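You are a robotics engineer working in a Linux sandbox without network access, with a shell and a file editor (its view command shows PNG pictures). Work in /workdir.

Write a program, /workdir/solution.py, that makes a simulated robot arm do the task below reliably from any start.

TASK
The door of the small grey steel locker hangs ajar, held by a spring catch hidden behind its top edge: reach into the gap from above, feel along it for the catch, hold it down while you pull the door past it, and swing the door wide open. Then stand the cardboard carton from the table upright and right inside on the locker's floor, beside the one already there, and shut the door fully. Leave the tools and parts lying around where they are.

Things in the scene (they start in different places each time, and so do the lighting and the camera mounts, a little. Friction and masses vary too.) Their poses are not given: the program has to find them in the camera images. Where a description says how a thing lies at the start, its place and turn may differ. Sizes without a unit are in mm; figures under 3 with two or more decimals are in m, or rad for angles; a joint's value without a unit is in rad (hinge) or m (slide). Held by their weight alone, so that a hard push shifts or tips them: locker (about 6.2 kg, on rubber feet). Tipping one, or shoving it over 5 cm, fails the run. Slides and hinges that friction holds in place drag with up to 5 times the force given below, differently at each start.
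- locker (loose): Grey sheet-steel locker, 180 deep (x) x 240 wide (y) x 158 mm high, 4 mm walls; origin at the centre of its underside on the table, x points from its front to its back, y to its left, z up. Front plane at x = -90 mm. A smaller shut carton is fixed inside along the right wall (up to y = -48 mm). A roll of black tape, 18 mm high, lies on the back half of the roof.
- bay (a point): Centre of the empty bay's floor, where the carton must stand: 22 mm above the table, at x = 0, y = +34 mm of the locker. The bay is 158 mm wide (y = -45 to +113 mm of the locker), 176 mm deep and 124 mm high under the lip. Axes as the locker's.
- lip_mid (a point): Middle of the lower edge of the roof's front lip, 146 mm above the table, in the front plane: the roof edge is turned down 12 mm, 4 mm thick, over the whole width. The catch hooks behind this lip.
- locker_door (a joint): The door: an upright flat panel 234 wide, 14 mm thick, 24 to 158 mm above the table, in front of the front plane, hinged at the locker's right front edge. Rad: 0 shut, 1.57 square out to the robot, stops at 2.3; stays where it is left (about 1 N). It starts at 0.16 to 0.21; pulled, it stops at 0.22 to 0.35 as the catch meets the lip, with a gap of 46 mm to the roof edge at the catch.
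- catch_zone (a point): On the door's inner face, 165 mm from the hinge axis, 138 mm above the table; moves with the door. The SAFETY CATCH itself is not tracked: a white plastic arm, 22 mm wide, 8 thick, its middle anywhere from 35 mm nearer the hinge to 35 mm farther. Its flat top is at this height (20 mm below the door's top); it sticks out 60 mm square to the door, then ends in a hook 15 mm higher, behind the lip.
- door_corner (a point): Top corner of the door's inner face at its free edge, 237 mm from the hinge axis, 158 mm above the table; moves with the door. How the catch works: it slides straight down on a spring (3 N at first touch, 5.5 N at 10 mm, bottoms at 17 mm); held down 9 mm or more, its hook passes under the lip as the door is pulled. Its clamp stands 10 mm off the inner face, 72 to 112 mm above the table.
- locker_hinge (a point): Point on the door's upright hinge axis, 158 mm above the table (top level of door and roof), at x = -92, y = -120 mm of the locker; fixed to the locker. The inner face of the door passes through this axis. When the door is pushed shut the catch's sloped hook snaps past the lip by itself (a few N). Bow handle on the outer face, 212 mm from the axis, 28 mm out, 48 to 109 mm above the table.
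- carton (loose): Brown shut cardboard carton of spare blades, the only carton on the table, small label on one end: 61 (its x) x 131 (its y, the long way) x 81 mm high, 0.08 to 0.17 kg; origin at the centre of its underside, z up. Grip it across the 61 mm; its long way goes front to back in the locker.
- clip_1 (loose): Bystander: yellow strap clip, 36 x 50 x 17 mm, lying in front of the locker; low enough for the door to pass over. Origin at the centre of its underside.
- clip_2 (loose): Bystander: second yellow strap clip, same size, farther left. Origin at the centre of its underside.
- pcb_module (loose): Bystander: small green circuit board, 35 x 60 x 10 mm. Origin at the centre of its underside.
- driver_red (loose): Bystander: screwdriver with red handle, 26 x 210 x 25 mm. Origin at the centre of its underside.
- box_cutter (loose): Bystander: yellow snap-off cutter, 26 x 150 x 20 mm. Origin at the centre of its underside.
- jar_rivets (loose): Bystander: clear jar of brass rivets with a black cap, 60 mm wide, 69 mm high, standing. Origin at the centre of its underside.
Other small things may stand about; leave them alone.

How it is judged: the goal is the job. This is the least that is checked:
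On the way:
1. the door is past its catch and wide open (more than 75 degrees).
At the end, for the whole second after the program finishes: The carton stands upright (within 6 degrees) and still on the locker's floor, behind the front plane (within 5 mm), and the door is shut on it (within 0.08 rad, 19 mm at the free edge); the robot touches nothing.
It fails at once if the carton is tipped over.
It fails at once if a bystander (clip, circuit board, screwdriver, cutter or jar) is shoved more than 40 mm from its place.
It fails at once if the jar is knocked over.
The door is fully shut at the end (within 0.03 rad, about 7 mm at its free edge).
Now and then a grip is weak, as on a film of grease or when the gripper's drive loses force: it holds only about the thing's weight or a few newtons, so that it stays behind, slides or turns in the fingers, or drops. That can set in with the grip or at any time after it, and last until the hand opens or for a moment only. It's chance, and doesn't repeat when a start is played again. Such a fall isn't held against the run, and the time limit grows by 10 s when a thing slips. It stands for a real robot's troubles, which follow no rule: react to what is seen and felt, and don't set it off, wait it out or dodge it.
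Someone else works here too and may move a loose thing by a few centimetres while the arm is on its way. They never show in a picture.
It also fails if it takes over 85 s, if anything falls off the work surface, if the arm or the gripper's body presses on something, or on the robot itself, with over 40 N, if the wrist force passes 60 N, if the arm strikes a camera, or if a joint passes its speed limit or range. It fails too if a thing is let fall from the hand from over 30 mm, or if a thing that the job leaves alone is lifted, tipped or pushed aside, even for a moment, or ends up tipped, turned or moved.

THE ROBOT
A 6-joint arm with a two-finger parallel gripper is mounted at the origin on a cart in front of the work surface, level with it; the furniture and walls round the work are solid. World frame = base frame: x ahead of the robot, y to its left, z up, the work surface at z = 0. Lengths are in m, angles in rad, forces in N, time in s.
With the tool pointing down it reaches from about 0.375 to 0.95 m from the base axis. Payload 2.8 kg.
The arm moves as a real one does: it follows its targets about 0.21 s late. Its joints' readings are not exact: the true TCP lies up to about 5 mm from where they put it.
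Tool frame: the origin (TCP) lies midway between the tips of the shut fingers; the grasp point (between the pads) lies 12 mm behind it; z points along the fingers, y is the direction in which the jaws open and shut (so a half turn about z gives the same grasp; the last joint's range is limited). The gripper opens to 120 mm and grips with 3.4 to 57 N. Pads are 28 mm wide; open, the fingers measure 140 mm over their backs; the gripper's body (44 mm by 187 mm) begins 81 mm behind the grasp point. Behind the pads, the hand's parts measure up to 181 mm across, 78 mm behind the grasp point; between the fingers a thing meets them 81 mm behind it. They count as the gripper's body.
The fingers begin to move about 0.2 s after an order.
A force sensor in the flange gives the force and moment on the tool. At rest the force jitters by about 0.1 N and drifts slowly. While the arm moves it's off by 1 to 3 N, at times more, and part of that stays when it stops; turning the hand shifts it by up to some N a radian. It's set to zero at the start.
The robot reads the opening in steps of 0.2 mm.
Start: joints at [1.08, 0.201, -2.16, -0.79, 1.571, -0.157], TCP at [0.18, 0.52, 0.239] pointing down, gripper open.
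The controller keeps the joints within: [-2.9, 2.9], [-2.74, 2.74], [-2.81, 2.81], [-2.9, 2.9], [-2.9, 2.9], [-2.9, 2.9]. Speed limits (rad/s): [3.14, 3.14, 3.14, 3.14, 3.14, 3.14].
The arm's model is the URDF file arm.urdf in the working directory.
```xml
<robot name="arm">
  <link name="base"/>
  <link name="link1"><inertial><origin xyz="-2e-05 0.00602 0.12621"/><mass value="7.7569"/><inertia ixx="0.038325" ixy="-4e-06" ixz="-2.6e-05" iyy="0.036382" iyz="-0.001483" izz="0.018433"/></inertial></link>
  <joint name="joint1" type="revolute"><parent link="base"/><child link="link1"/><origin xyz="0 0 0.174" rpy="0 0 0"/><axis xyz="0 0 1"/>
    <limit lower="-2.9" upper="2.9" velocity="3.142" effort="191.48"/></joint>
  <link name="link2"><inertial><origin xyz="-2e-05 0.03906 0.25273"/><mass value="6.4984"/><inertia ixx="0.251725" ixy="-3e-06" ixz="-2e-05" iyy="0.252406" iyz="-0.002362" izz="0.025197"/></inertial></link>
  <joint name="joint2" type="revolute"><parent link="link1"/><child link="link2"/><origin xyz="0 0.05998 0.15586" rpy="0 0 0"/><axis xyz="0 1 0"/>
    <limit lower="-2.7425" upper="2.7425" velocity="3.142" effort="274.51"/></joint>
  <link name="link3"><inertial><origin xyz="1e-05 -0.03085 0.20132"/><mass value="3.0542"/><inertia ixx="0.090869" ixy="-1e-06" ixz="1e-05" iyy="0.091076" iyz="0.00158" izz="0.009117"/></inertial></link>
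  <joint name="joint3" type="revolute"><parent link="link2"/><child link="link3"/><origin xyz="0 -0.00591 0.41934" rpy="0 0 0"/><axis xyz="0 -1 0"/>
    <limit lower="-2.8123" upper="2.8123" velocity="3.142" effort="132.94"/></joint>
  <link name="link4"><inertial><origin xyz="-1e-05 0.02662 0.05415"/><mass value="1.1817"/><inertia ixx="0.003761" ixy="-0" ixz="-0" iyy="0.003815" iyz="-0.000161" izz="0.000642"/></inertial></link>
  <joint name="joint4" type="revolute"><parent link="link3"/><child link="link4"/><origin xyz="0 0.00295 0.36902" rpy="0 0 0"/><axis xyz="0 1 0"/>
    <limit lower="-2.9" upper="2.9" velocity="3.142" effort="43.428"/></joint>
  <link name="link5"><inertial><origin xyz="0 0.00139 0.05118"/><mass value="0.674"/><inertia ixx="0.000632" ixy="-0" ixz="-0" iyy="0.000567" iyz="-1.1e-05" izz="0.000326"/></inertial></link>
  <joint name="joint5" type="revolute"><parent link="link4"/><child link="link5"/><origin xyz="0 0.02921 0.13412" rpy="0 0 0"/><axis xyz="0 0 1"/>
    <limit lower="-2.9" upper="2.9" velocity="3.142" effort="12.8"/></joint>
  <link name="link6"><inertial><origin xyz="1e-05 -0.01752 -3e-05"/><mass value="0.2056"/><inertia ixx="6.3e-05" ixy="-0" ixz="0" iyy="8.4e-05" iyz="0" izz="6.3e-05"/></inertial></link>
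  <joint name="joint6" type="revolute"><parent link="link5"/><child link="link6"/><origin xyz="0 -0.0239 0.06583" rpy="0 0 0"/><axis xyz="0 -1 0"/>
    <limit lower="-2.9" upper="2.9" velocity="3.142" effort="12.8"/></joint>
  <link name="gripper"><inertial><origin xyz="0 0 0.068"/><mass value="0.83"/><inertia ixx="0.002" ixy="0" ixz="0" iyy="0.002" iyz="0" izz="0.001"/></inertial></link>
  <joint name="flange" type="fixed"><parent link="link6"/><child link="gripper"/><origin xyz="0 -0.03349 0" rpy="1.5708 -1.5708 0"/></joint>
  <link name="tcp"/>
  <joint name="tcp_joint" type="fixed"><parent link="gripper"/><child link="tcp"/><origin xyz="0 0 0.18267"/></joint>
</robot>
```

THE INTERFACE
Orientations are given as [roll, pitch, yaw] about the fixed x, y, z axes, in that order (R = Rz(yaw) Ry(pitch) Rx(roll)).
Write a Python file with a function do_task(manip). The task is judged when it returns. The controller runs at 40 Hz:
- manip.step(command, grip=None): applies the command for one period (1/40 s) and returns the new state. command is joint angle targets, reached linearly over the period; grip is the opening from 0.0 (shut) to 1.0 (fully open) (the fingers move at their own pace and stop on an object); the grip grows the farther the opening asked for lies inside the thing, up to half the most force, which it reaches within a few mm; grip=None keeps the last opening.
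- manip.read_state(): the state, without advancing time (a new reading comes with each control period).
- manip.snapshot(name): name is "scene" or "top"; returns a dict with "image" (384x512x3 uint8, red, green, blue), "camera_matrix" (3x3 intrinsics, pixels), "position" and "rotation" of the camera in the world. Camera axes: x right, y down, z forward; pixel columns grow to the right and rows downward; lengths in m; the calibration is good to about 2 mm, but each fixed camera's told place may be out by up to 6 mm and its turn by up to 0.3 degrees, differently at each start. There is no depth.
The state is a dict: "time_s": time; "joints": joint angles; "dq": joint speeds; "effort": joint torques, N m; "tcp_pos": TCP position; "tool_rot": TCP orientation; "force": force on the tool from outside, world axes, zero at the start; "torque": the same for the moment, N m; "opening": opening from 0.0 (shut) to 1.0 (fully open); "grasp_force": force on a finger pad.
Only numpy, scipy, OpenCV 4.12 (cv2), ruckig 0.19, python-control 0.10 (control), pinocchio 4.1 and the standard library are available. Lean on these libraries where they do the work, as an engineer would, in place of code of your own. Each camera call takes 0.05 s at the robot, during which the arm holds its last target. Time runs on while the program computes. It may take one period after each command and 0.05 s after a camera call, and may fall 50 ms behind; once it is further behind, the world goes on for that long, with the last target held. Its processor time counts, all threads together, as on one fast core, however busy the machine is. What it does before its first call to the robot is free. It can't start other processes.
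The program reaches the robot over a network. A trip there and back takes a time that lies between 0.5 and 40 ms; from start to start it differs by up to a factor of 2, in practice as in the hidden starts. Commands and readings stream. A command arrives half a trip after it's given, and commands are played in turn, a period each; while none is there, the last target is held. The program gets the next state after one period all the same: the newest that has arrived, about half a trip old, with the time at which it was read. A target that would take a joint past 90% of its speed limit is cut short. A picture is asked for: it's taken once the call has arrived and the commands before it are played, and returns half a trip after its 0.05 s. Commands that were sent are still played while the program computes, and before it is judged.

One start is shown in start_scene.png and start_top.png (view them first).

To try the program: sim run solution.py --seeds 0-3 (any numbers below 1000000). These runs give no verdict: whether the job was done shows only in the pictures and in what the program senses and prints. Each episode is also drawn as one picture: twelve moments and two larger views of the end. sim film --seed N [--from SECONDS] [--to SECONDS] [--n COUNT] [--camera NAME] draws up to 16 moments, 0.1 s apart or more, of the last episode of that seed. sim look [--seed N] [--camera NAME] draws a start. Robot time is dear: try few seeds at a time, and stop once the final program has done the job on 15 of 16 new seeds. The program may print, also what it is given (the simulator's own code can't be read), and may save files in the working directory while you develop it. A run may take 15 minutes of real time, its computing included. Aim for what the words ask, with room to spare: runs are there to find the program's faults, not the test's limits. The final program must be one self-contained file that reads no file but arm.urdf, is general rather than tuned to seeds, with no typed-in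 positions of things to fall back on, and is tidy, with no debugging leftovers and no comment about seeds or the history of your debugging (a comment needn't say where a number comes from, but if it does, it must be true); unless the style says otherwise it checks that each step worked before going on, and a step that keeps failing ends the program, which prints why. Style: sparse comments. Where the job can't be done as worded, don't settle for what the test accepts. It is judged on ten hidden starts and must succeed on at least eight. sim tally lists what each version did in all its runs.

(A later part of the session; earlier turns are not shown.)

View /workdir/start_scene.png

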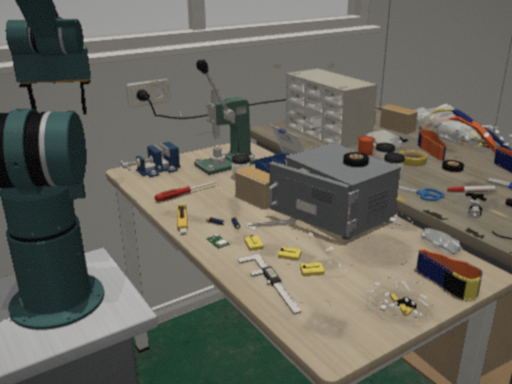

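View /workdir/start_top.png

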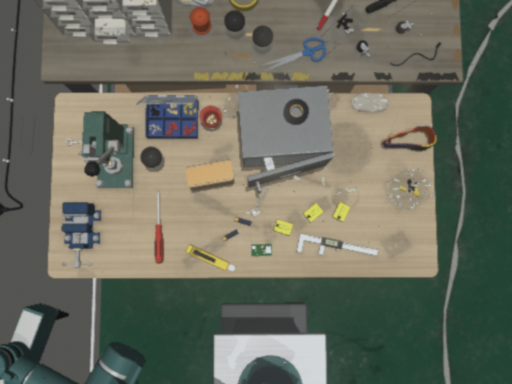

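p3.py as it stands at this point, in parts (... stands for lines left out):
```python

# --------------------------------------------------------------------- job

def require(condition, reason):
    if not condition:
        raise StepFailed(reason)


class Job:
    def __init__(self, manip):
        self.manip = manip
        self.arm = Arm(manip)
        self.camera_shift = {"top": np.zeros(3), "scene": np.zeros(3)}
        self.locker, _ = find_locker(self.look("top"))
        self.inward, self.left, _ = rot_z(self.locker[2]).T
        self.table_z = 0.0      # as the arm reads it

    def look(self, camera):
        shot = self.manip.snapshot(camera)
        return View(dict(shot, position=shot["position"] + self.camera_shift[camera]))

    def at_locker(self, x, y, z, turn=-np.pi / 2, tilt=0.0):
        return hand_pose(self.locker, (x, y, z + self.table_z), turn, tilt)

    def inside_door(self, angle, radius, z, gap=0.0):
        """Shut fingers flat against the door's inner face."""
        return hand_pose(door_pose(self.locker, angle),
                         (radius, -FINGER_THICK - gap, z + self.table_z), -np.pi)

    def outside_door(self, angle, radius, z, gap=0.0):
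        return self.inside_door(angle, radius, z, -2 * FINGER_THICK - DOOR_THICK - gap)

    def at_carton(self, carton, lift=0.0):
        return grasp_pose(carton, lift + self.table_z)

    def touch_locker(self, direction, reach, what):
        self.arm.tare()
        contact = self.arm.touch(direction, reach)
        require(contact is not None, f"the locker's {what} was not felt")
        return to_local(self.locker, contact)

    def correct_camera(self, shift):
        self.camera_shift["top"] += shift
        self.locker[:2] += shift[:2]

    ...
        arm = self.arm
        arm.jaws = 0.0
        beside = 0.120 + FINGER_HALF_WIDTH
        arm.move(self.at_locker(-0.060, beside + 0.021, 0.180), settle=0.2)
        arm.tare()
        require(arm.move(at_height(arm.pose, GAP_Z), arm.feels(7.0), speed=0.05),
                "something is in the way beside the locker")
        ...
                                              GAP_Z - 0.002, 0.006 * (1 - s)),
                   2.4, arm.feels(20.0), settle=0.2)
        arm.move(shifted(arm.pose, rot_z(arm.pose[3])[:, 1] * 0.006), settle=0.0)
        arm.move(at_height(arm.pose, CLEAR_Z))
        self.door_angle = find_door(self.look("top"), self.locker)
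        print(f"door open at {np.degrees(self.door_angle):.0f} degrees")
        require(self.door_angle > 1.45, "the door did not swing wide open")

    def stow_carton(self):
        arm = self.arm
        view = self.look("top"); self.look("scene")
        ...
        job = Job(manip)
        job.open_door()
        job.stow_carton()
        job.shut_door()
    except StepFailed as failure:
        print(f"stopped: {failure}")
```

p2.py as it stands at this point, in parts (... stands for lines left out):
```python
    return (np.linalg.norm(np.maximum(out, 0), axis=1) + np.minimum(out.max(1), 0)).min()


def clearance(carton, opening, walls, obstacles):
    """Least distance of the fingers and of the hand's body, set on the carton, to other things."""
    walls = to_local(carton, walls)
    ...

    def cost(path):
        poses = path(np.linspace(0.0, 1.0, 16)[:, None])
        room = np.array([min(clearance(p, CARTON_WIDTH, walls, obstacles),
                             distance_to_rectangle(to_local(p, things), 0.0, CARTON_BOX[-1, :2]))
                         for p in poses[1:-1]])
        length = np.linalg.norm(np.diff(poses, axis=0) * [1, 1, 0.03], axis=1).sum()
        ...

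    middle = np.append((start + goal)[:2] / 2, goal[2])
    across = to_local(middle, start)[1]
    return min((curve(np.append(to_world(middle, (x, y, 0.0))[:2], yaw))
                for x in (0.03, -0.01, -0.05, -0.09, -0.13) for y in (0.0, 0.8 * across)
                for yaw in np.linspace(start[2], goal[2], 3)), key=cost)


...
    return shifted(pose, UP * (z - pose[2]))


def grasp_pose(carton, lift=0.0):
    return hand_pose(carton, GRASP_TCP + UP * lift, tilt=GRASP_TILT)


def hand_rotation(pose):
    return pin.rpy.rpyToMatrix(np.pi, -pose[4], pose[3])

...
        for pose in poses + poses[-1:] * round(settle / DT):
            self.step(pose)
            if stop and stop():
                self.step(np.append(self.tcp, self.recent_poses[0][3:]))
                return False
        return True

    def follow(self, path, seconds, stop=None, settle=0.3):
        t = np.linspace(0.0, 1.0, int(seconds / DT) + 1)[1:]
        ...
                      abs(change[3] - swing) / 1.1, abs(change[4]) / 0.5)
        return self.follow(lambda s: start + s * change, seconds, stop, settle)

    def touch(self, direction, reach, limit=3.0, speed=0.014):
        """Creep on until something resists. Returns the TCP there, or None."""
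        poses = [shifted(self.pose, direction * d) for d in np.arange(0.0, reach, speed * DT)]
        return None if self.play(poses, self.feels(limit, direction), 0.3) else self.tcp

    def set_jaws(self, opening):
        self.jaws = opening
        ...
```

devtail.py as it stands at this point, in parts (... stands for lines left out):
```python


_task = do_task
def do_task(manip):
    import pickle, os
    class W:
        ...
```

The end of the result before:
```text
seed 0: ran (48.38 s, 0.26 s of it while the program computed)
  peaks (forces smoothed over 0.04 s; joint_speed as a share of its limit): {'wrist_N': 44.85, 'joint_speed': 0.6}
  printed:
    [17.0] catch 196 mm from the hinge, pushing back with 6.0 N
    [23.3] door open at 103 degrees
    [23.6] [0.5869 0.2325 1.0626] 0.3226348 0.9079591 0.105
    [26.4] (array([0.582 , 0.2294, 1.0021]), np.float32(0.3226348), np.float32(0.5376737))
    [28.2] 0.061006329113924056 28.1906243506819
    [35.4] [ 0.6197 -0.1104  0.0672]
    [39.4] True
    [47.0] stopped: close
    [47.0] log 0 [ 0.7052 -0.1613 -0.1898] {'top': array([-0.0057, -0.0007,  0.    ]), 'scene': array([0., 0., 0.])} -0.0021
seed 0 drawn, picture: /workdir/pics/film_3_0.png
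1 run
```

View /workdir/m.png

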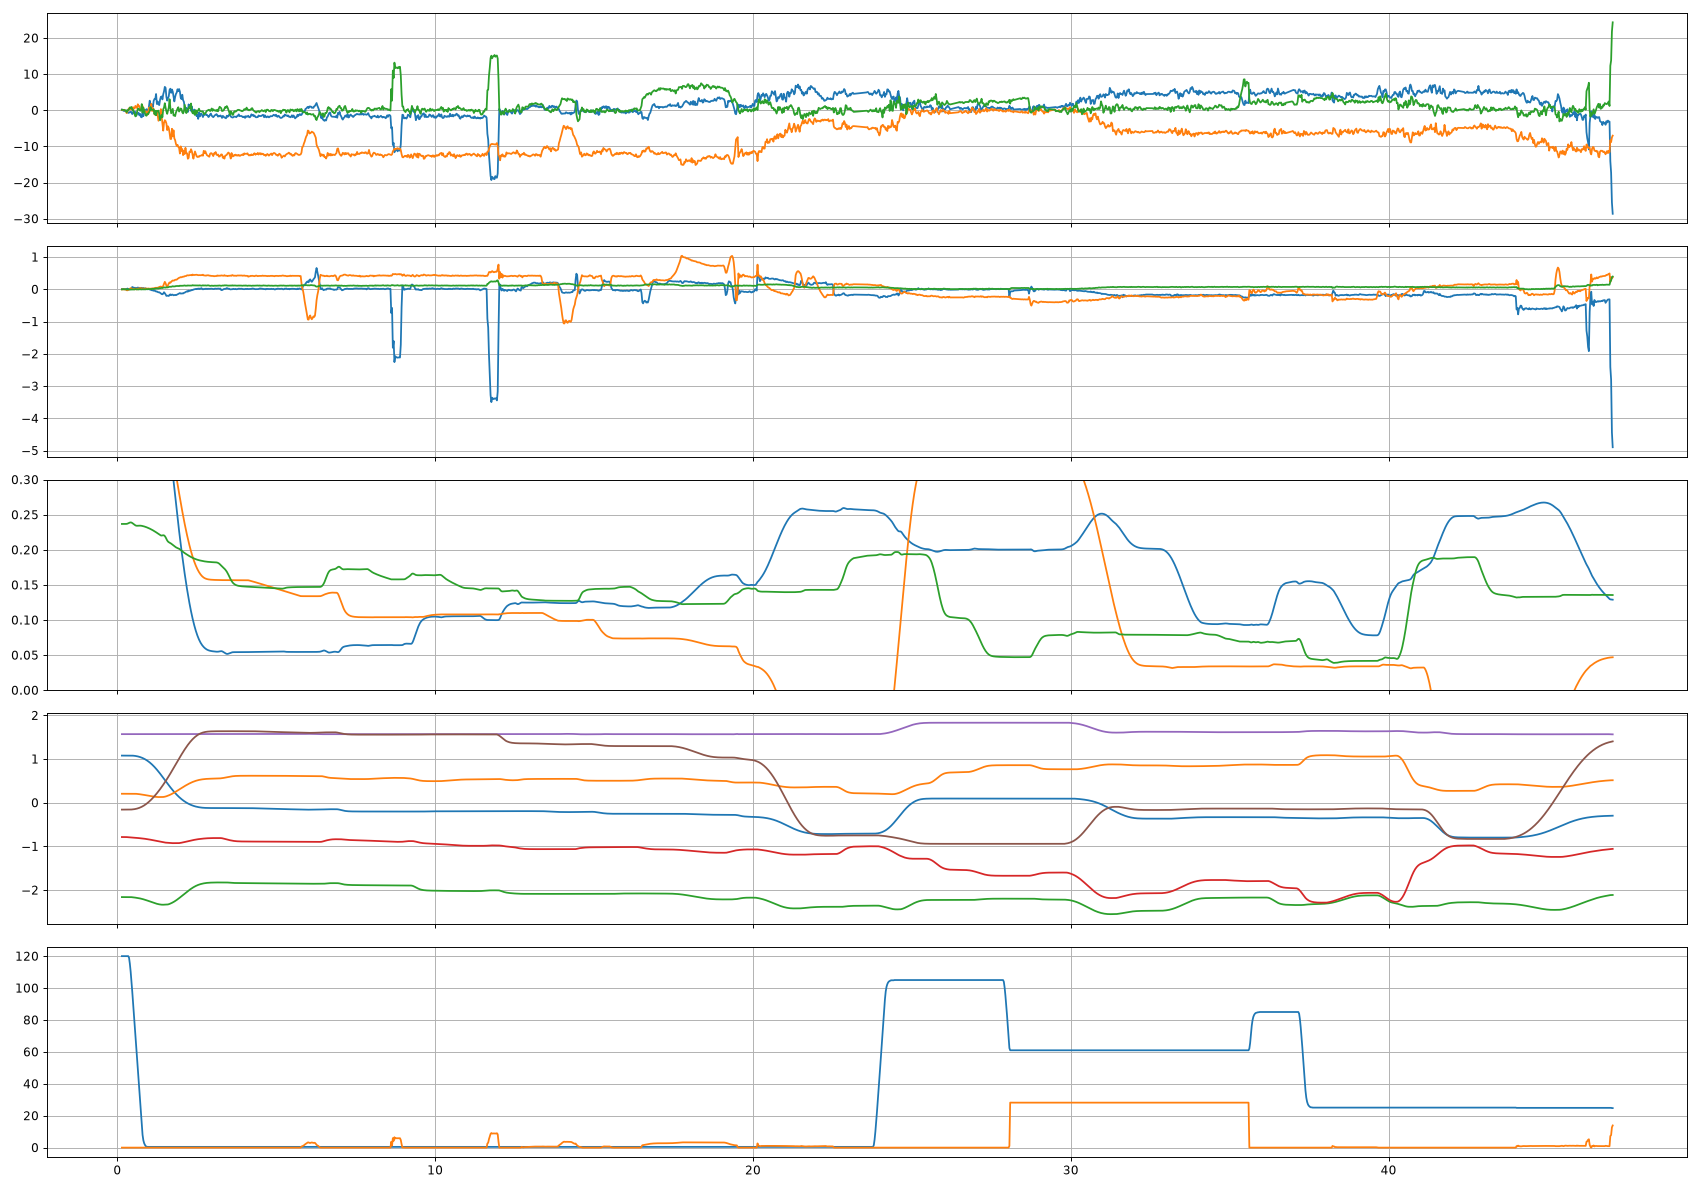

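```bash
cd /workdir; cat > sh.py <<'E'
import sys,pickle
from solution import *
d=pickle.load(open(f'data/r{sys.argv[1]}.pkl','rb'))
o=[]
for s in d['shots'][2:]:
    v=View(s); c=v.project(np.array([.6,.03,.08])).astype(int); sl=np.s_[c[1]-70:c[1]+70,c[0]-120:c[0]+120]
    w=cv2.applyColorMap(np.clip((v.warm+.5)*255,0,255).astype('u1'),cv2.COLORMAP_TURBO)
    o.append(cv2.resize(np.hstack([s['image'][sl][...,::-1],w[sl]]),None,fx=2,fy=2,interpolation=cv2.INTER_CUBIC))
if len(o)%2:o.append(o[0]*0)
cv2.imwrite('m2.png',np.vstack([np.hstack(o[i:i+2]) for i in range(0,len(o),2)]))
E
python3 sh.py 0; python3 pl.py 0 26 41 z
```

View /workdir/m2.png

View /workdir/m.png

View /workdir/pics/film_3_0.png

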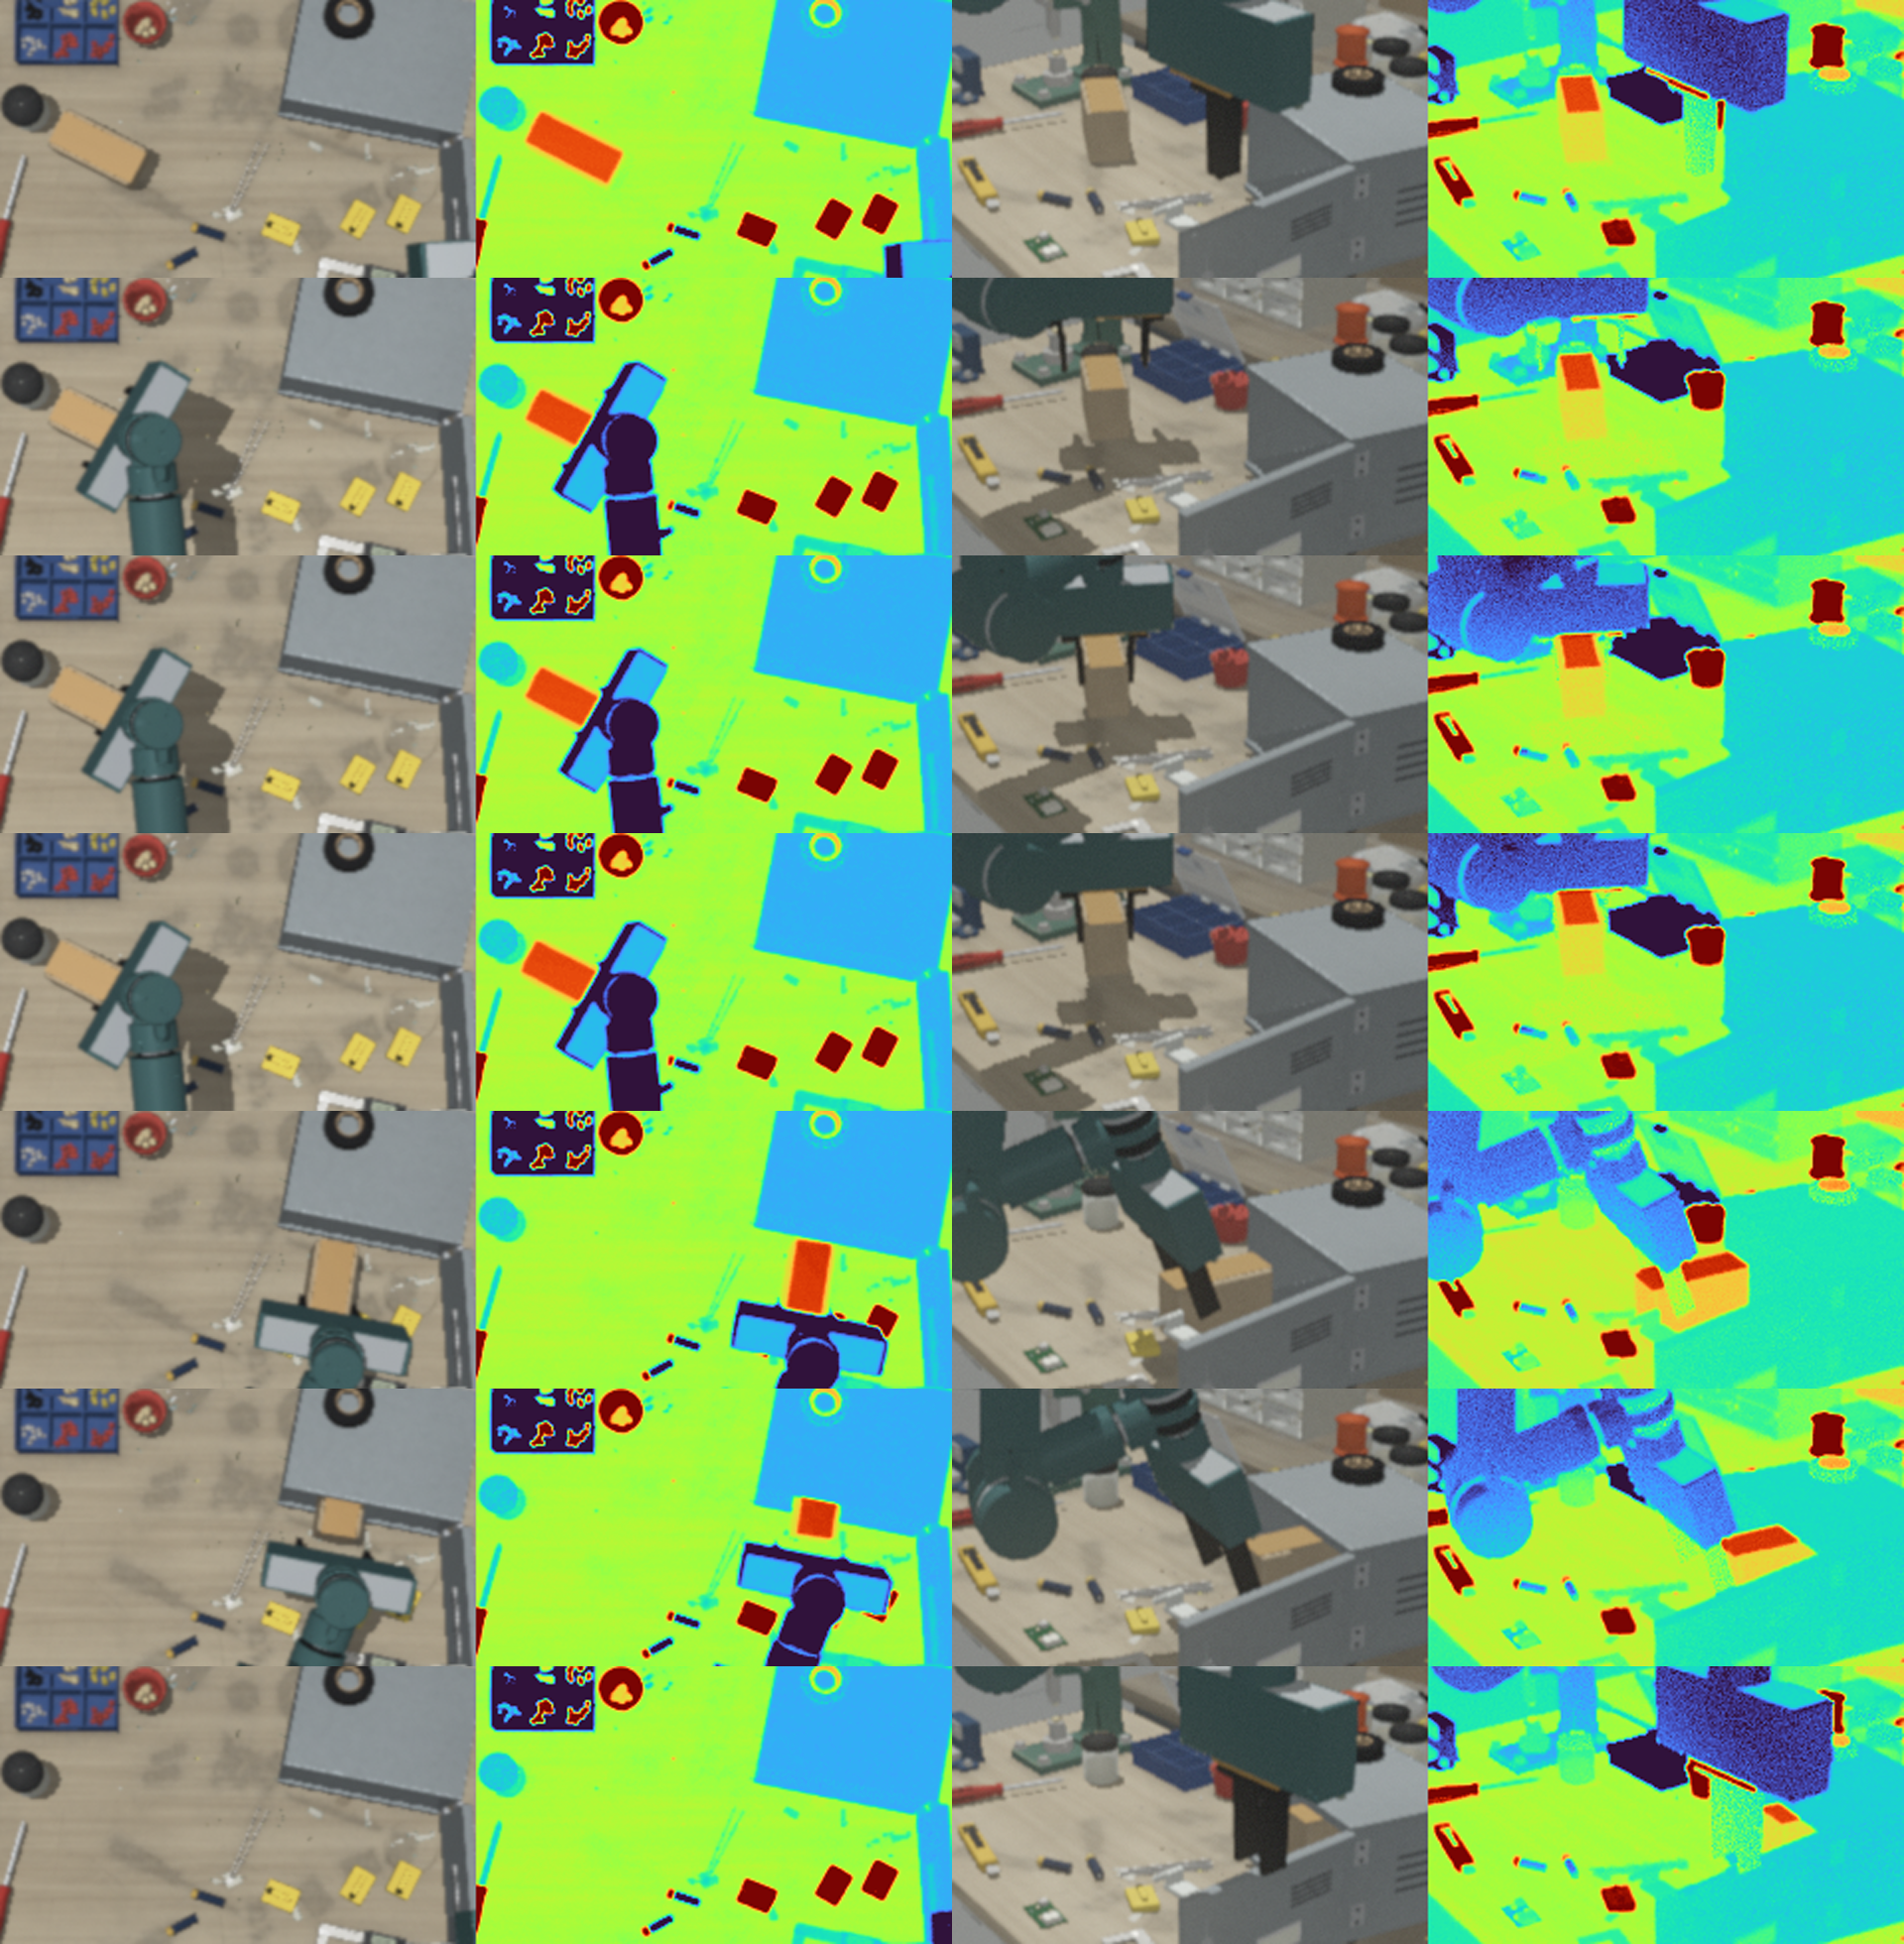

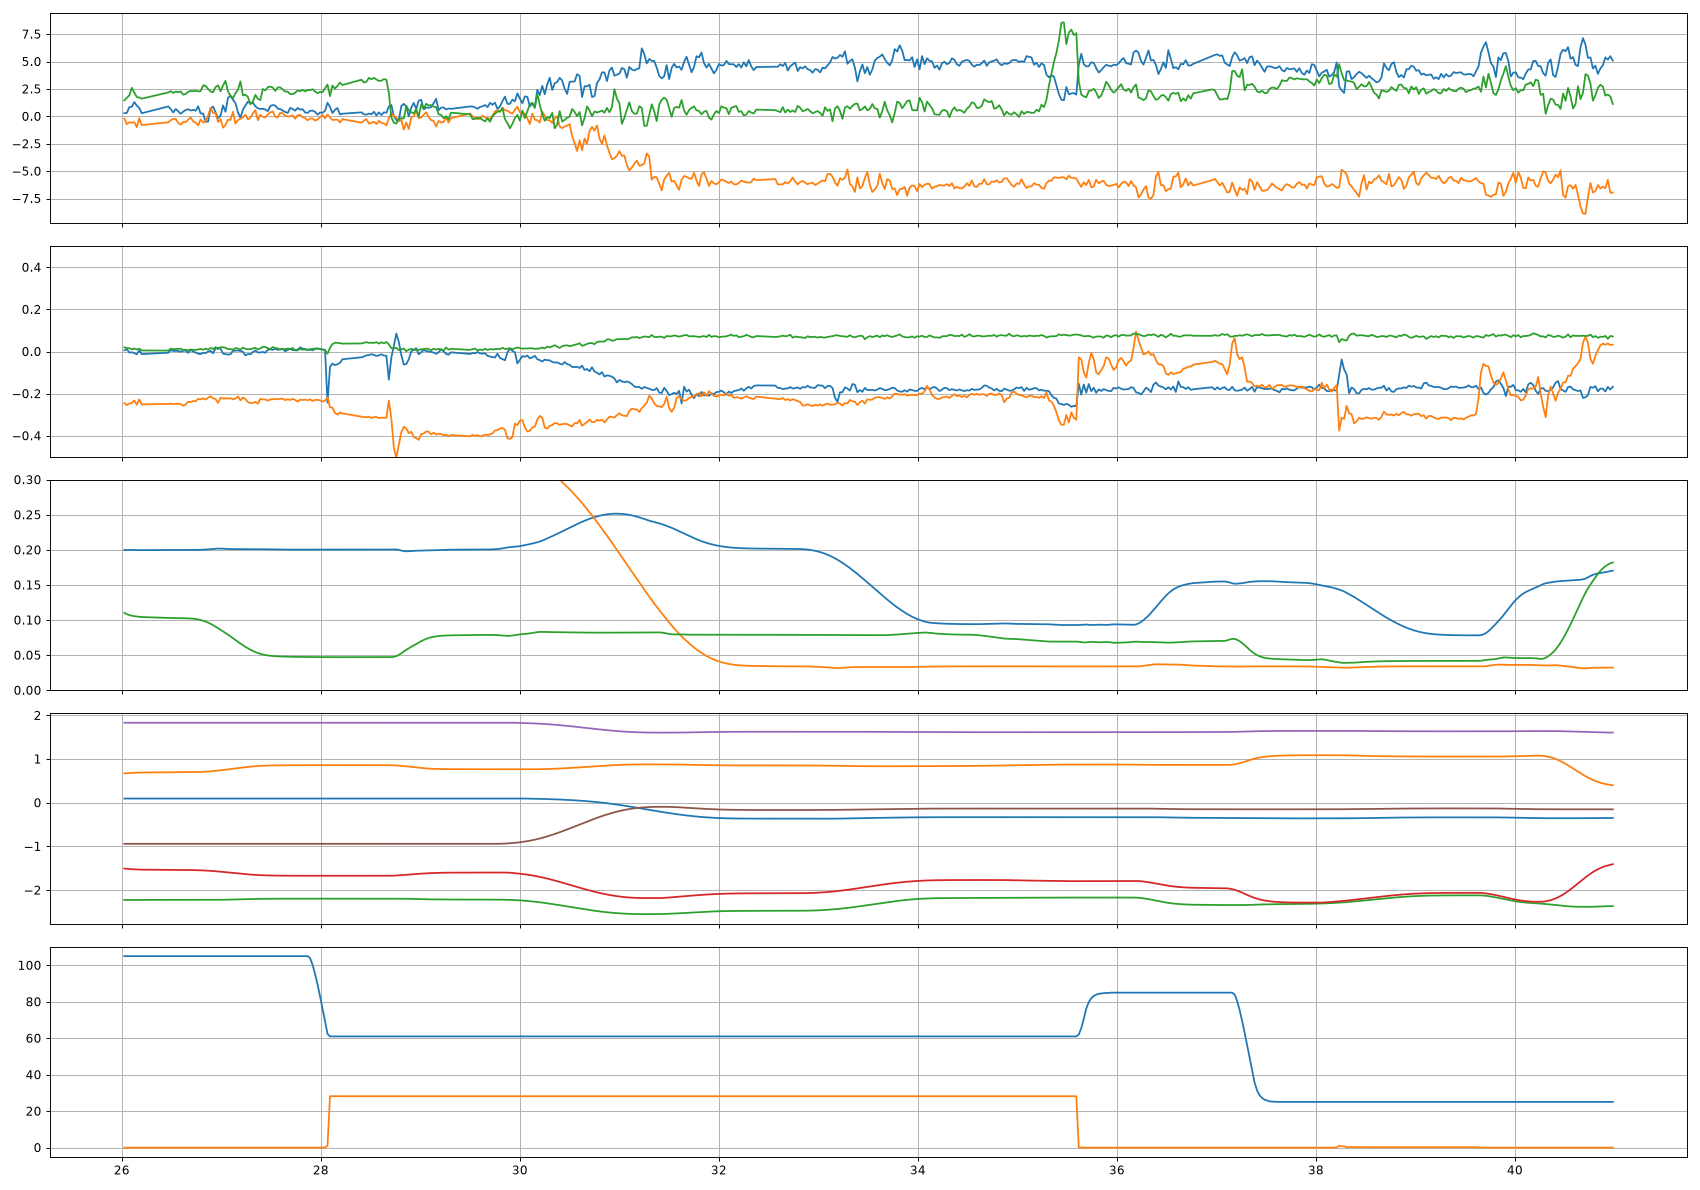

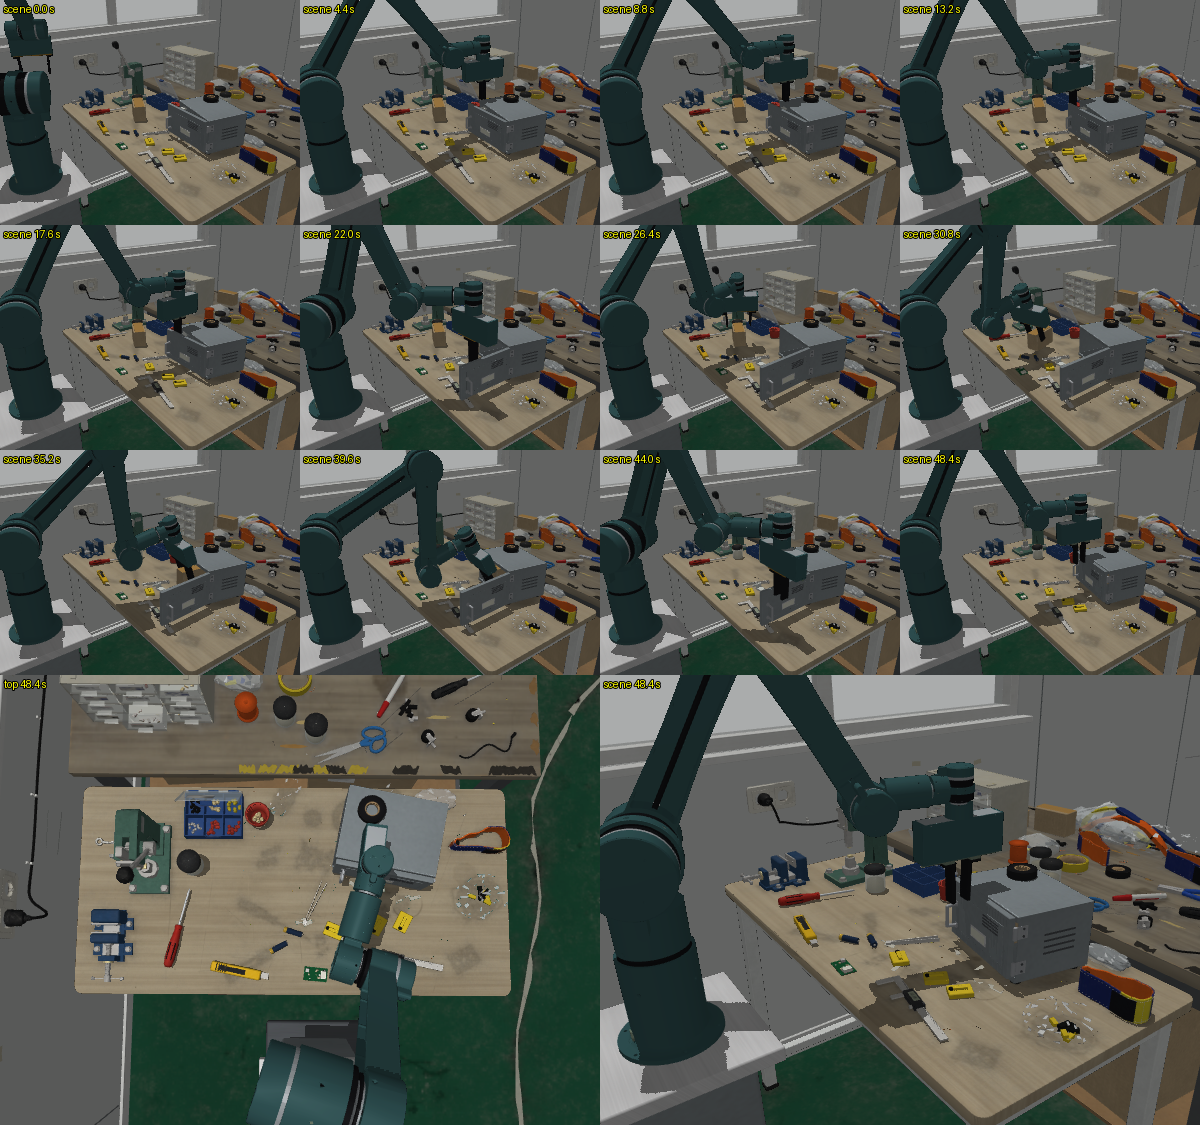

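```bash
cd /workdir; python3 - <<'E'
s=open('p1.py').read()
def rep(a,b):
    global s
    assert a in s,a
    s=s.replace(a,b)
rep('CARRY_LIFT = 0.032','CARRY_LIFT = 0.038'); rep('0.0, 0.047])','0.0, 0.053])')
rep('''CARTON_BOX = box((-CARTON_LENGTH / 2, CARTON_LENGTH / 2),
                 (-CARTON_WIDTH / 2, CARTON_WIDTH / 2), (0.0, CARTON_HEIGHT))
''','''CARTON_TOP = box((-CARTON_LENGTH / 2, CARTON_LENGTH / 2),
                 (-CARTON_WIDTH / 2, CARTON_WIDTH / 2), (CARTON_HEIGHT,))
HAND_BOX = box((-0.022, 0.022), (-0.094, 0.094), (-0.165, -0.090))
''')
rep('''    pass

''','''    pass


def require(condition, reason):
    if not condition:
        raise StepFailed(reason)

''')
rep('def __init__(self, shot):','def __init__(self, shot, hand):')
rep('''red - green, green))
''','''red - green, green))
        self.clear_of_hand = np.ones_like(green)
        u, v = self.pixels_near([hand], 3.0).T
        self.clear_of_hand[v, u] = 0.0
''')
rep('return (uvw[..., :2] / uvw[..., 2:])','return uvw[..., :2] / uvw[..., 2:]')
s=s[:s.index('    def values_in')]+'''    def values_in(self, image, solids):
        u, v = self.pixels_near(solids, -1.0).T
        return image[v, u]

    def best_of(self, model, guesses, mask, weight):
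        evidence = (2 * mask - 1) * weight
        return max(guesses, key=lambda p: self.values_in(evidence, model(p)).sum())

    def fit(self, model, guess, mask, weight):
        """Adjust the parameters until the outline of model(parameters) matches the mask."""
        for blur in (2.5, 1.0):
            pixels = self.pixels_near(model(guess), 4 * blur, 4 * blur)
            u, v = pixels.T
            seen, trust, start = mask[v, u], weight[v, u], guess

            def residual(p):
                cover = 0.5 + 0.5 * np.tanh(self.depth_inside(model(p), pixels) / blur)
                return np.append(trust * (cover - seen), p - start)

            guess = least_squares(residual, guess, method="lm", x_scale="jac", ftol=1e-4,
                                  max_nfev=60).x
        return guess

    def steel(self):
        """Soft mask of grey steel, and weights that leave out the teal robot."""
        return ramp(self.warm, -0.03, -0.27), ramp(self.red, -0.32, -0.24) * self.clear_of_hand

    def cardboard(self, tone):
        """Soft mask of the carton's top, and weights that leave out whatever may hide it."""
        gaudy = ramp(cv2.dilate(self.warm, np.ones((5, 5))), tone + 0.2, tone + 0.3)
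        mask = ramp(self.warm, 0.35 * tone, 0.85 * tone) * (1 - gaudy)
        plain = (ramp(cv2.erode(self.warm, None), -0.16, -0.08)
                 * ramp(cv2.erode(self.light, None), -1.2, -0.9) * (1 - gaudy))
        return mask, np.maximum(mask, plain) * self.clear_of_hand


def locker_solids(p):
    return [to_world(p, LOCKER_BOX), to_world(door_pose(p, p[3]), DOOR_BOX)]


def carton_top(pose, lift=0.0):
    return [to_world(pose, CARTON_TOP + UP * lift)]


def find_locker(view, door_angle):
    mask, weight = view.steel()
    likely = mask * weight + 0.5 * (1 - weight)
    guess, _ = view.search(likely, ROOF_Z, (0.200, 0.240), np.arange(-0.6, 0.61, 0.1))
    p = view.fit(locker_solids, np.append(guess, door_angle), mask, weight)
    require(view.values_in(likely, locker_solids(p)).mean() > 0.65, "the locker is not to be seen")
    return p[:3]


def find_door(view, locker):
    mask, weight = view.steel()
    u, v = view.pixels_near([to_world(locker, LOCKER_BOX)], 1.0).T
    weight[v, u] = 0.0

    def model(p):
        return [to_world(door_pose(locker, p[0]), DOOR_BOX)]

    guess = view.best_of(model, np.arange(0.0, 2.3, 0.04)[:, None], mask, weight)
    return view.fit(lambda p: locker_solids(np.append(locker, p)), guess, mask, weight)[0]


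def fit_carton(view, tone, guess, lift=0.0):
    """The carton's pose near the guess, and the share of its top that is seen there."""
    mask, weight = view.cardboard(tone)
    pose = view.fit(lambda p: carton_top(p, lift), guess, mask, weight)
    return pose, view.values_in(mask, carton_top(pose, lift)).mean()


def find_carton(view):
    """Pose and colour of the carton on the table."""
    guess, score = view.search(view.cardboard(0.3)[0], CARTON_HEIGHT, (CARTON_LENGTH, CARTON_WIDTH),
                               np.arange(0.0, np.pi, np.pi / 18))
    require(score > 0.3, "the carton is not to be seen standing on the table")
    tone = np.percentile(view.values_in(view.warm, carton_top(guess)), 70)
    return fit_carton(view, tone, guess)[0], tone


def find_carton_in_doorway(view, tone, locker):
    """The carton's pose in the locker's frame if it lies ready to be pushed in, else None."""
    guesses = [offset_pose(locker, x, BAY_Y + y)
               for x in np.arange(-0.17, -0.01, 0.015) for y in (-0.02, 0.0, 0.02)]
    guess = view.best_of(lambda p: carton_top(p, FLOOR_Z), guesses, *view.cardboard(tone))
    pose, seen = fit_carton(view, tone, guess, FLOOR_Z)
    x, y, _ = to_local(locker, (*pose[:2], 0.0))
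    turn = wrap(pose[2] - locker[2], np.pi)
    entered = x + CARTON_LENGTH / 2 > FRONT_X + 0.012
    if seen > 0.1 and entered and abs(y - BAY_Y) < 0.035 and abs(turn) < 0.4:
        return np.array([x, y, turn])
    return None


def find_sag(view, tone, carton, lift):
    """How far the held carton's lowest edge has sunk from its place; 0 if it is hidden."""
    def in_hand(p):
        return (CARTON_TOP - GRASP_TCP) @ pin.rpy.rpyToMatrix(0.0, p[1], 0.0).T + GRASP_TCP - UP * p[0]

    def model(p):
        return [to_world(carton, in_hand(p) + UP * lift)]

    mask, weight = view.cardboard(tone)
    guesses = [(drop, pitch) for drop in np.arange(-0.006, 0.043, 0.006)
               for pitch in np.arange(0.0, 0.45, 0.06) if drop + 0.1 * pitch < 0.05]
    best = view.best_of(model, guesses, mask, weight)
    if view.values_in(mask, model(best)).mean() < 0.3:
        return 0.0
    return CARTON_HEIGHT - in_hand(best)[:, 2].min()


def outline_points(view, mask, height, least_size):
    plan = (view.plan(mask.astype(np.float32), height) > 0.5).astype(np.uint8)
    plan = cv2.morphologyEx(plan, cv2.MORPH_CLOSE, None)
    n = round(least_size / view.CELL)
    plan = cv2.morphologyEx(plan, cv2.MORPH_OPEN, cv2.getStructuringElement(cv2.MORPH_ELLIPSE, (n, n)))
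    points = view.GRID[plan > cv2.erode(plan, None)]
    return np.column_stack([points, np.zeros(len(points))])


def find_obstacles(view, carton):
    """Outlines of dark, bulky things near the carton, taken to be as high as the jar."""
    points = outline_points(view, (view.warm < -0.12) & (view.light < -0.3), JAR_HEIGHT, 0.036)
    return points[np.linalg.norm(points[:, :2] - carton[:2], axis=1) < 0.19]


def find_clutter(view, carton):
    """Outlines of all that lies on the table besides the carton."""
    mask = np.abs(view.warm) > 0.2
    u, v = view.pixels_near(carton_top(carton), 4.0).T
    mask[v, u] = False
    return outline_points(view, mask, 0.010, 0.012)
'''
rep('''def box(xs''','''def offset_pose(pose, x, y, turn=0.0):
    return np.append(to_world(pose, (x, y, 0.0))[:2], pose[2] + turn)


def box(xs''')
rep('''    x, y, _ = to_world(locker, (*HINGE, 0.0))
    return np.array([x, y, locker[2] + np.pi / 2 + angle])''','''    return offset_pose(locker, *HINGE, np.pi / 2 + angle)''')
open('p1.py','w').write(s)

s=open('p2.py').read()
rep('''def clearance(''','''def room_round(carton, points):
    return distance_to_rectangle(to_local(carton, points), 0.0, CARTON_TOP[-1, :2])


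def clearance(''')
rep('''min(clearance(p, CARTON_WIDTH, walls, obstacles),
                             distance_to_rectangle(to_local(p, things), 0.0, CARTON_BOX[-1, :2]))''','min(clearance(p, CARTON_WIDTH, walls, obstacles), room_round(p, things))')
rep('''curve(np.append(to_world(middle, (x, y, 0.0))[:2], yaw))''','curve(offset_pose(middle, x, y, turn))')
rep('for yaw in np.linspace(start[2], goal[2], 3)','for turn in np.linspace(start[2] - goal[2], 0.0, 3)')
rep('''def grasp_pose(carton, lift=0.0):
    return hand_pose(carton, GRASP_TCP + UP * lift, tilt=GRASP_TILT)


''','')
rep('''        return None if self.play(poses, self.feels(limit, direction), 0.3) else self.tcp
''','''        if self.play(poses, self.feels(limit, direction), 0.3):
            return None
        contact = self.pose[:3]
        self.step(shifted(self.pose, -0.002 * direction))
        return contact
''')
rep('speed=0.014','speed=0.012')
rep('''                self.step(np.append(self.tcp, self.recent_poses[0][3:]))
                return False
        return True
''','''                self.halt()
                return False
        return True

    def halt(self):
        """Take the target back to where the lagging arm is."""
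        here = np.append(self.tcp, self.recent_poses[0][3:])
        steps = int(np.linalg.norm((here - self.pose) * [1, 1, 1, 0.2, 0.2]) / 0.006) + 1
        for pose in np.linspace(self.pose, here, steps + 1)[1:]:
            self.step(pose)
''')
open('p2.py','w').write(s)

s=open('p3.py').read()
rep('''def require(condition, reason):
    if not condition:
        raise StepFailed(reason)


''','')
i=s.index('        self.locker, _ = find'); j=s.index('    def at_locker')
s=s[:i]+'''        self.table_z = 0.0      # as the arm reads it
        self.door_angle = AJAR
        self.tone = None
        self.locker = find_locker(self.look("top"), self.door_angle)

    @property
    def inward(self):
        return rot_z(self.locker[2])[:, 0]

    @property
    def left(self):
        return rot_z(self.locker[2])[:, 1]

    def look(self, camera):
        shot = self.manip.snapshot(camera)
        hand = HAND_BOX @ hand_rotation(self.arm.pose).T + self.arm.tcp
        return View(dict(shot, position=shot["position"] + self.camera_shift[camera]), hand)

    def track_locker(self):
        """Returns True, and follows it, if the locker has been moved."""
        seen = find_locker(self.look("top"), self.door_angle)
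        moved = np.linalg.norm((seen - self.locker) * [1, 1, 0.15]) > 0.010
        if moved:
            print("the locker has moved")
            self.locker = seen
        return moved

'''+s[j:]
rep('return grasp_pose(carton, lift + self.table_z)','return hand_pose(carton, GRASP_TCP + UP * (lift + self.table_z), tilt=GRASP_TILT)')
rep('''    def touch_locker(''','''    # ---- opening the door

    def touch_locker(''')
rep('''        arm.move(self.at_locker(-0.060, beside + 0.021, 0.180), settle=0.2)
''','''        for _ in range(2):
            arm.move(self.at_locker(-0.060, beside + 0.021, CLEAR_Z))
            if not self.track_locker():
                break
''')
rep('''        arm.move(at_height(arm.pose, CLEAR_Z))
        self.door_angle''','''        self.stand_aside()
        self.door_angle''')
rep('''    # ---- opening''','''    def stand_aside(self):
        """Rise and go over the open door, where the hand hides neither table nor doorway."""
        arm = self.arm
        aside = self.outside_door(WIDE_OPEN, 0.150, CLEAR_Z, 0.050)
        if arm.pose[2] < aside[2] - 0.010:
            in_front = min(0.0, FRONT_X - 0.040 - to_local(self.locker, arm.pose[:3])[0])
            by_the_lip = abs(to_local(self.locker, arm.pose[:3])[1]) < 0.120
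            arm.move(at_height(shifted(arm.pose, self.inward * in_front * by_the_lip), aside[2]),
                     settle=0.1)
        arm.move(aside)

    # ---- opening''')
i=s.index('    def stow_carton'); j=s.index('def do_task')
s=s[:i]+'''    # ---- stowing the carton

    def holds_carton(self):
        return abs(self.arm.opening - CARTON_WIDTH) < 0.006

    def grip_is_firm(self):
        return self.holds_carton() and self.arm.state["grasp_force"] > 10.0

    def carton_is_at(self, carton):
        pose, seen = fit_carton(self.look("top"), self.tone, carton)
        return seen > 0.15 and np.linalg.norm((pose - carton) * [1, 1, 0.05]) < 0.009

    def align_scene_camera(self, carton):
        view = self.look("scene")
        mask, weight = view.cardboard(self.tone)
        across = view.rotation[:, :2]
        top, = carton_top(carton)
        shift = across @ view.fit(lambda p: [top + across @ p], np.zeros(2), mask, weight)
        if view.values_in(mask, [top + shift]).mean() > 0.5 and np.linalg.norm(shift) < 0.025:
            self.camera_shift["scene"] -= shift

    def hangs_level(self, carton):
        sag = find_sag(self.look("scene"), self.tone, carton, CARRY_LIFT)
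        return self.holds_carton() and sag < CARRY_LIFT - FLOOR_Z

    def grasp(self, carton, opening):
        arm = self.arm
        arm.jaws = opening
        arm.move(at_height(self.at_carton(carton), CLEAR_Z), settle=0.1)
        arm.move(self.at_carton(carton, 0.055))
        if not self.carton_is_at(carton):
            return False
        self.align_scene_camera(carton)
        arm.tare()
        if not arm.move(self.at_carton(carton), arm.feels(5.0), speed=0.045):
            return False
        arm.set_jaws(CARTON_WIDTH - 0.020)
        if self.holds_carton() and self.carton_is_at(carton):
            return True
        arm.set_jaws(opening)
        return False

    def set_down(self, height, opening):
        """Lower the carton, if it is still between the fingers, and let go."""
        arm = self.arm
        if self.holds_carton():
            arm.wait(0.15)
            arm.tare()
            arm.move(at_height(arm.pose, self.table_z + height + GRASP_TCP[2] - 0.001),
                     arm.feels(9.0, -UP), speed=0.02)
        arm.set_jaws(opening)

    def put_back(self, path, clutter, opening):
        """After a slip, retrace the way to the nearest bare spot and stand the carton there."""
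        arm = self.arm
        print("the carton slipped or met something; putting it down")
        steps = np.linspace(0.0, 1.0, 41)
        now = min(steps, key=lambda s: np.linalg.norm((self.at_carton(path(s)) - arm.pose)[:2]))
        if self.holds_carton():
            bare = max(s for s in steps[steps <= now] if s == 0 or room_round(path(s), clutter) > 0.008)

            def lost():
                return not self.holds_carton()

            if arm.move(self.at_carton(path(now), CARRY_LIFT), lost, speed=0.07, settle=0.0):
                arm.follow(lambda s: self.at_carton(path(now + s * (bare - now)), CARRY_LIFT),
                           0.1 + 2.8 * np.sqrt(now - bare), lost)
        self.set_down(0.0, opening)

    def carry(self, path):
        """Lift the carton and bring it over the locker's floor. False if it slips or is blocked."""
        arm = self.arm
        arm.move(self.at_carton(path(0.0), CARRY_LIFT), speed=0.05)
        if not self.hangs_level(path(0.0)):
            return False
        arm.tare()
        bumped = arm.feels(8.0)
        seconds = 1.0 + 5.0 * np.linalg.norm((path(1.0) - path(0.0)) * [1, 1, 0.15])
        if not arm.follow(lambda s: self.at_carton(path(s), CARRY_LIFT), seconds,
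                          lambda: bumped() or not self.grip_is_firm()):
            return False
        if not self.hangs_level(path(1.0)) or self.track_locker():
            return False
        arm.tare()
        blocked = arm.feels(3.0, self.inward)
        return arm.move(self.at_carton(offset_pose(self.locker, SET_DOWN_X, BAY_Y), FLOOR_Z + 0.010),
                        lambda: blocked() or not self.holds_carton(), speed=0.07, settle=0.15)

    def fetch_carton(self):
        """Stand the carton in the doorway; the hand is too big to take it all the way in."""
        arm = self.arm
        view = self.look("top")
        carton, self.tone = find_carton(view)
        walls, obstacles = locker_outline(self.locker), find_obstacles(view, carton)
        carton, opening = plan_grasp(carton, walls, obstacles)
        if not self.grasp(carton, opening):
            print("the carton is not where it was seen")
            return False
        doorstep = offset_pose(self.locker, FRONT_X - CARTON_LENGTH / 2 - 0.016, BAY_Y)
        path = plan_carry(carton, doorstep, walls, obstacles)
        if not self.carry(path):
            self.put_back(path, find_clutter(view, carton), opening)
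            return False
        self.set_down(FLOOR_Z, CARTON_WIDTH + 0.026)
        arm.move(shifted(arm.pose, -self.inward * 0.062))
        return True

    def push_in(self, carton):
        """Slide the carton, given in the locker's frame, to the middle of the bay."""
        arm = self.arm
        end_x, end_y, _ = to_world(carton, (-CARTON_LENGTH / 2, 0.0, 0.0))
        lead, z = FINGER_HALF_WIDTH * np.cos(PUSH_TILT), FLOOR_Z + 0.020
        behind = self.at_locker(end_x - lead - 0.014, end_y, z, 0.0, PUSH_TILT)
        arm.move(at_height(behind, arm.pose[2]), settle=0.1)
        arm.jaws = 0.025
        arm.tare()
        if not arm.move(behind, arm.feels(10.0), speed=0.08):
            return False
        arm.tare()
        home = self.at_locker(-CARTON_LENGTH / 2 - lead, BAY_Y, z, 0.0, PUSH_TILT)
        arm.move(home, arm.feels(8.0), speed=0.045)
        arrived = (home[:3] - arm.tcp) @ self.inward < 0.010
        arm.move(self.at_locker(FRONT_X - 0.060, BAY_Y, z + 0.020, 0.0, PUSH_TILT), settle=0.1)
        return arrived

    def carton_is_inside(self):
        view = self.look("scene")
        in_bay = carton_top(offset_pose(self.locker, 0.0, BAY_Y), FLOOR_Z)
        return (view.values_in(view.warm, in_bay) > 0.0).mean() > 0.05

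    def stow_carton(self):
        for _ in range(5):
            if not self.fetch_carton():
                self.stand_aside()
            for _ in range(2):
                carton = find_carton_in_doorway(self.look("top"), self.tone, self.locker)
                if carton is None:
                    break
                if self.push_in(carton) and self.carton_is_inside():
                    print("carton stands in the bay")
                    return
                self.stand_aside()
            self.stand_aside()
        raise StepFailed("the carton could not be stowed")

    # ---- shutting the door

    def shut_door(self):
        arm = self.arm
        radius, z, nearly, standoff = 0.165, 0.135, 0.06, 0.020
        arm.jaws = 0.0
        self.stand_aside()
        view = self.look("top")
        require(find_carton_in_doorway(view, self.tone, self.locker) is None,
                "the carton sticks out of the locker")
        angle = find_door(view, self.locker)
        arm.move(self.outside_door(angle, radius, 0.175, standoff), settle=0.2)
        arm.tare()
        require(arm.move(self.outside_door(angle, radius, z, standoff), arm.feels(8.0),
                         speed=0.05, settle=0.1), "the fingers did not get behind the door")
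        require(arm.follow(lambda s: self.outside_door(angle + s * (nearly - angle), radius, z,
                                                       standoff * (1 - s) ** 8),
                           4.5, arm.feels(25.0)), "the door is blocked")
        for limit in (12.0, 20.0):
            contact = arm.touch(self.inward, 0.018, limit, speed=0.007)
            require(contact is not None, "the door's stop was not felt")
            angle = (self.outside_door(0.0, radius, z)[:3] - contact) @ self.inward / radius
            if angle < 0.02:
                break
        arm.move(shifted(arm.pose, -self.inward * 0.020), settle=0.0)
        self.stand_aside()
        seen = find_door(self.look("top"), self.locker)
        print(f"door at {angle:.3f} rad by touch, {seen:.3f} rad by sight")
        require(angle < 0.02 and seen < 0.06, "the door is not fully shut")


'''+s[j:]
rep('''        job.shut_door()
''','''        job.shut_door()
        print("done")
''')
open('p3.py','w').write(s)
s=open('devtail.py').read()
s+='''

def _spy(name):
    f=globals()[name]
    def g(*a,**k):
        r=f(*a,**k); print('  .',name,r); return r
    globals()[name]=g
for _n in ('find_locker','fit_carton','find_sag','plan_grasp','find_carton_in_doorway'): _spy(_n)
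'''
open('devtail.py','w').write(s)
E
sh mk.sh; cat > t1.py <<'E'
from solution import *
import pickle,time
np.set_printoptions(precision=4,suppress=True)
d=pickle.load(open('data/r0.pkl','rb'));L=d['locker']
def V(i):
    s=d['shots'][i];st=s['state']
    return View(dict(s,position=s['position']+d['shift'][s['name']]),HAND_BOX@Rotation.from_euler('xyz',st['tool_rot']).as_matrix().T+st['tcp_pos'])
def T(f,*a):
    t=time.process_time();r=f(*a);print(f.__name__,r if not callable(r) else '',round(time.process_time()-t,3));return r
c,tone=T(find_carton,V(2))
for i in (4,6):T(fit_carton,V(i),tone,c)
for i in (0,2,10):T(find_locker,V(i),.21 if i==0 else 1.8)
T(find_door,V(2),L)
g=offset_pose(L,FRONT_X-.0655-.014,BAY_Y)
T(find_sag,V(7),tone,c,.032);T(find_sag,V(9),tone,c,.032);T(find_sag,V(11),tone,g,.032)
for i in (2,10,12,14):T(find_carton_in_doorway,V(i),tone,L)
ob=find_obstacles(V(2),c);T(plan_carry,c,g,locker_outline(L),ob);print(len(ob),len(find_clutter(V(2),c)))
a,b=V(2),V(3)
print('knob',least_squares(lambda p:np.r_[a.project(p)-[106.7,170],b.project(p)-[201,69]],[.6,.4,.3]).x)
E
OMP_NUM_THREADS=1 python3 t1.py
```

```text
find_carton (array([0.5842, 0.2287, 1.1024]), np.float32(0.32613)) 0.226
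fit_carton (array([0.5836, 0.2282, 1.096 ]), np.float32(0.54972637)) 0.033
fit_carton (array([0.5834, 0.2284, 1.0931]), np.float32(0.6217269)) 0.036
find_locker [ 0.7051 -0.1613 -0.1903] 0.233
find_locker [ 0.7047 -0.1612 -0.1981] 0.257
find_locker [ 0.705  -0.1612 -0.1957] 0.261
find_door 1.8002196792348577 0.094
find_sag 0.030000000000000006 0.039
find_sag 0.005896875513560135 0.042
find_sag -0.006000000000000005 0.041
find_carton_in_doorway None 0.101
find_carton_in_doorway None 0.063
find_carton_in_doorway [-0.0659  0.0319  0.0619] 0.085
find_carton_in_doorway None 0.075
plan_carry  0.144
121 2854
knob [0.5741 0.3959 0.35  ]
```

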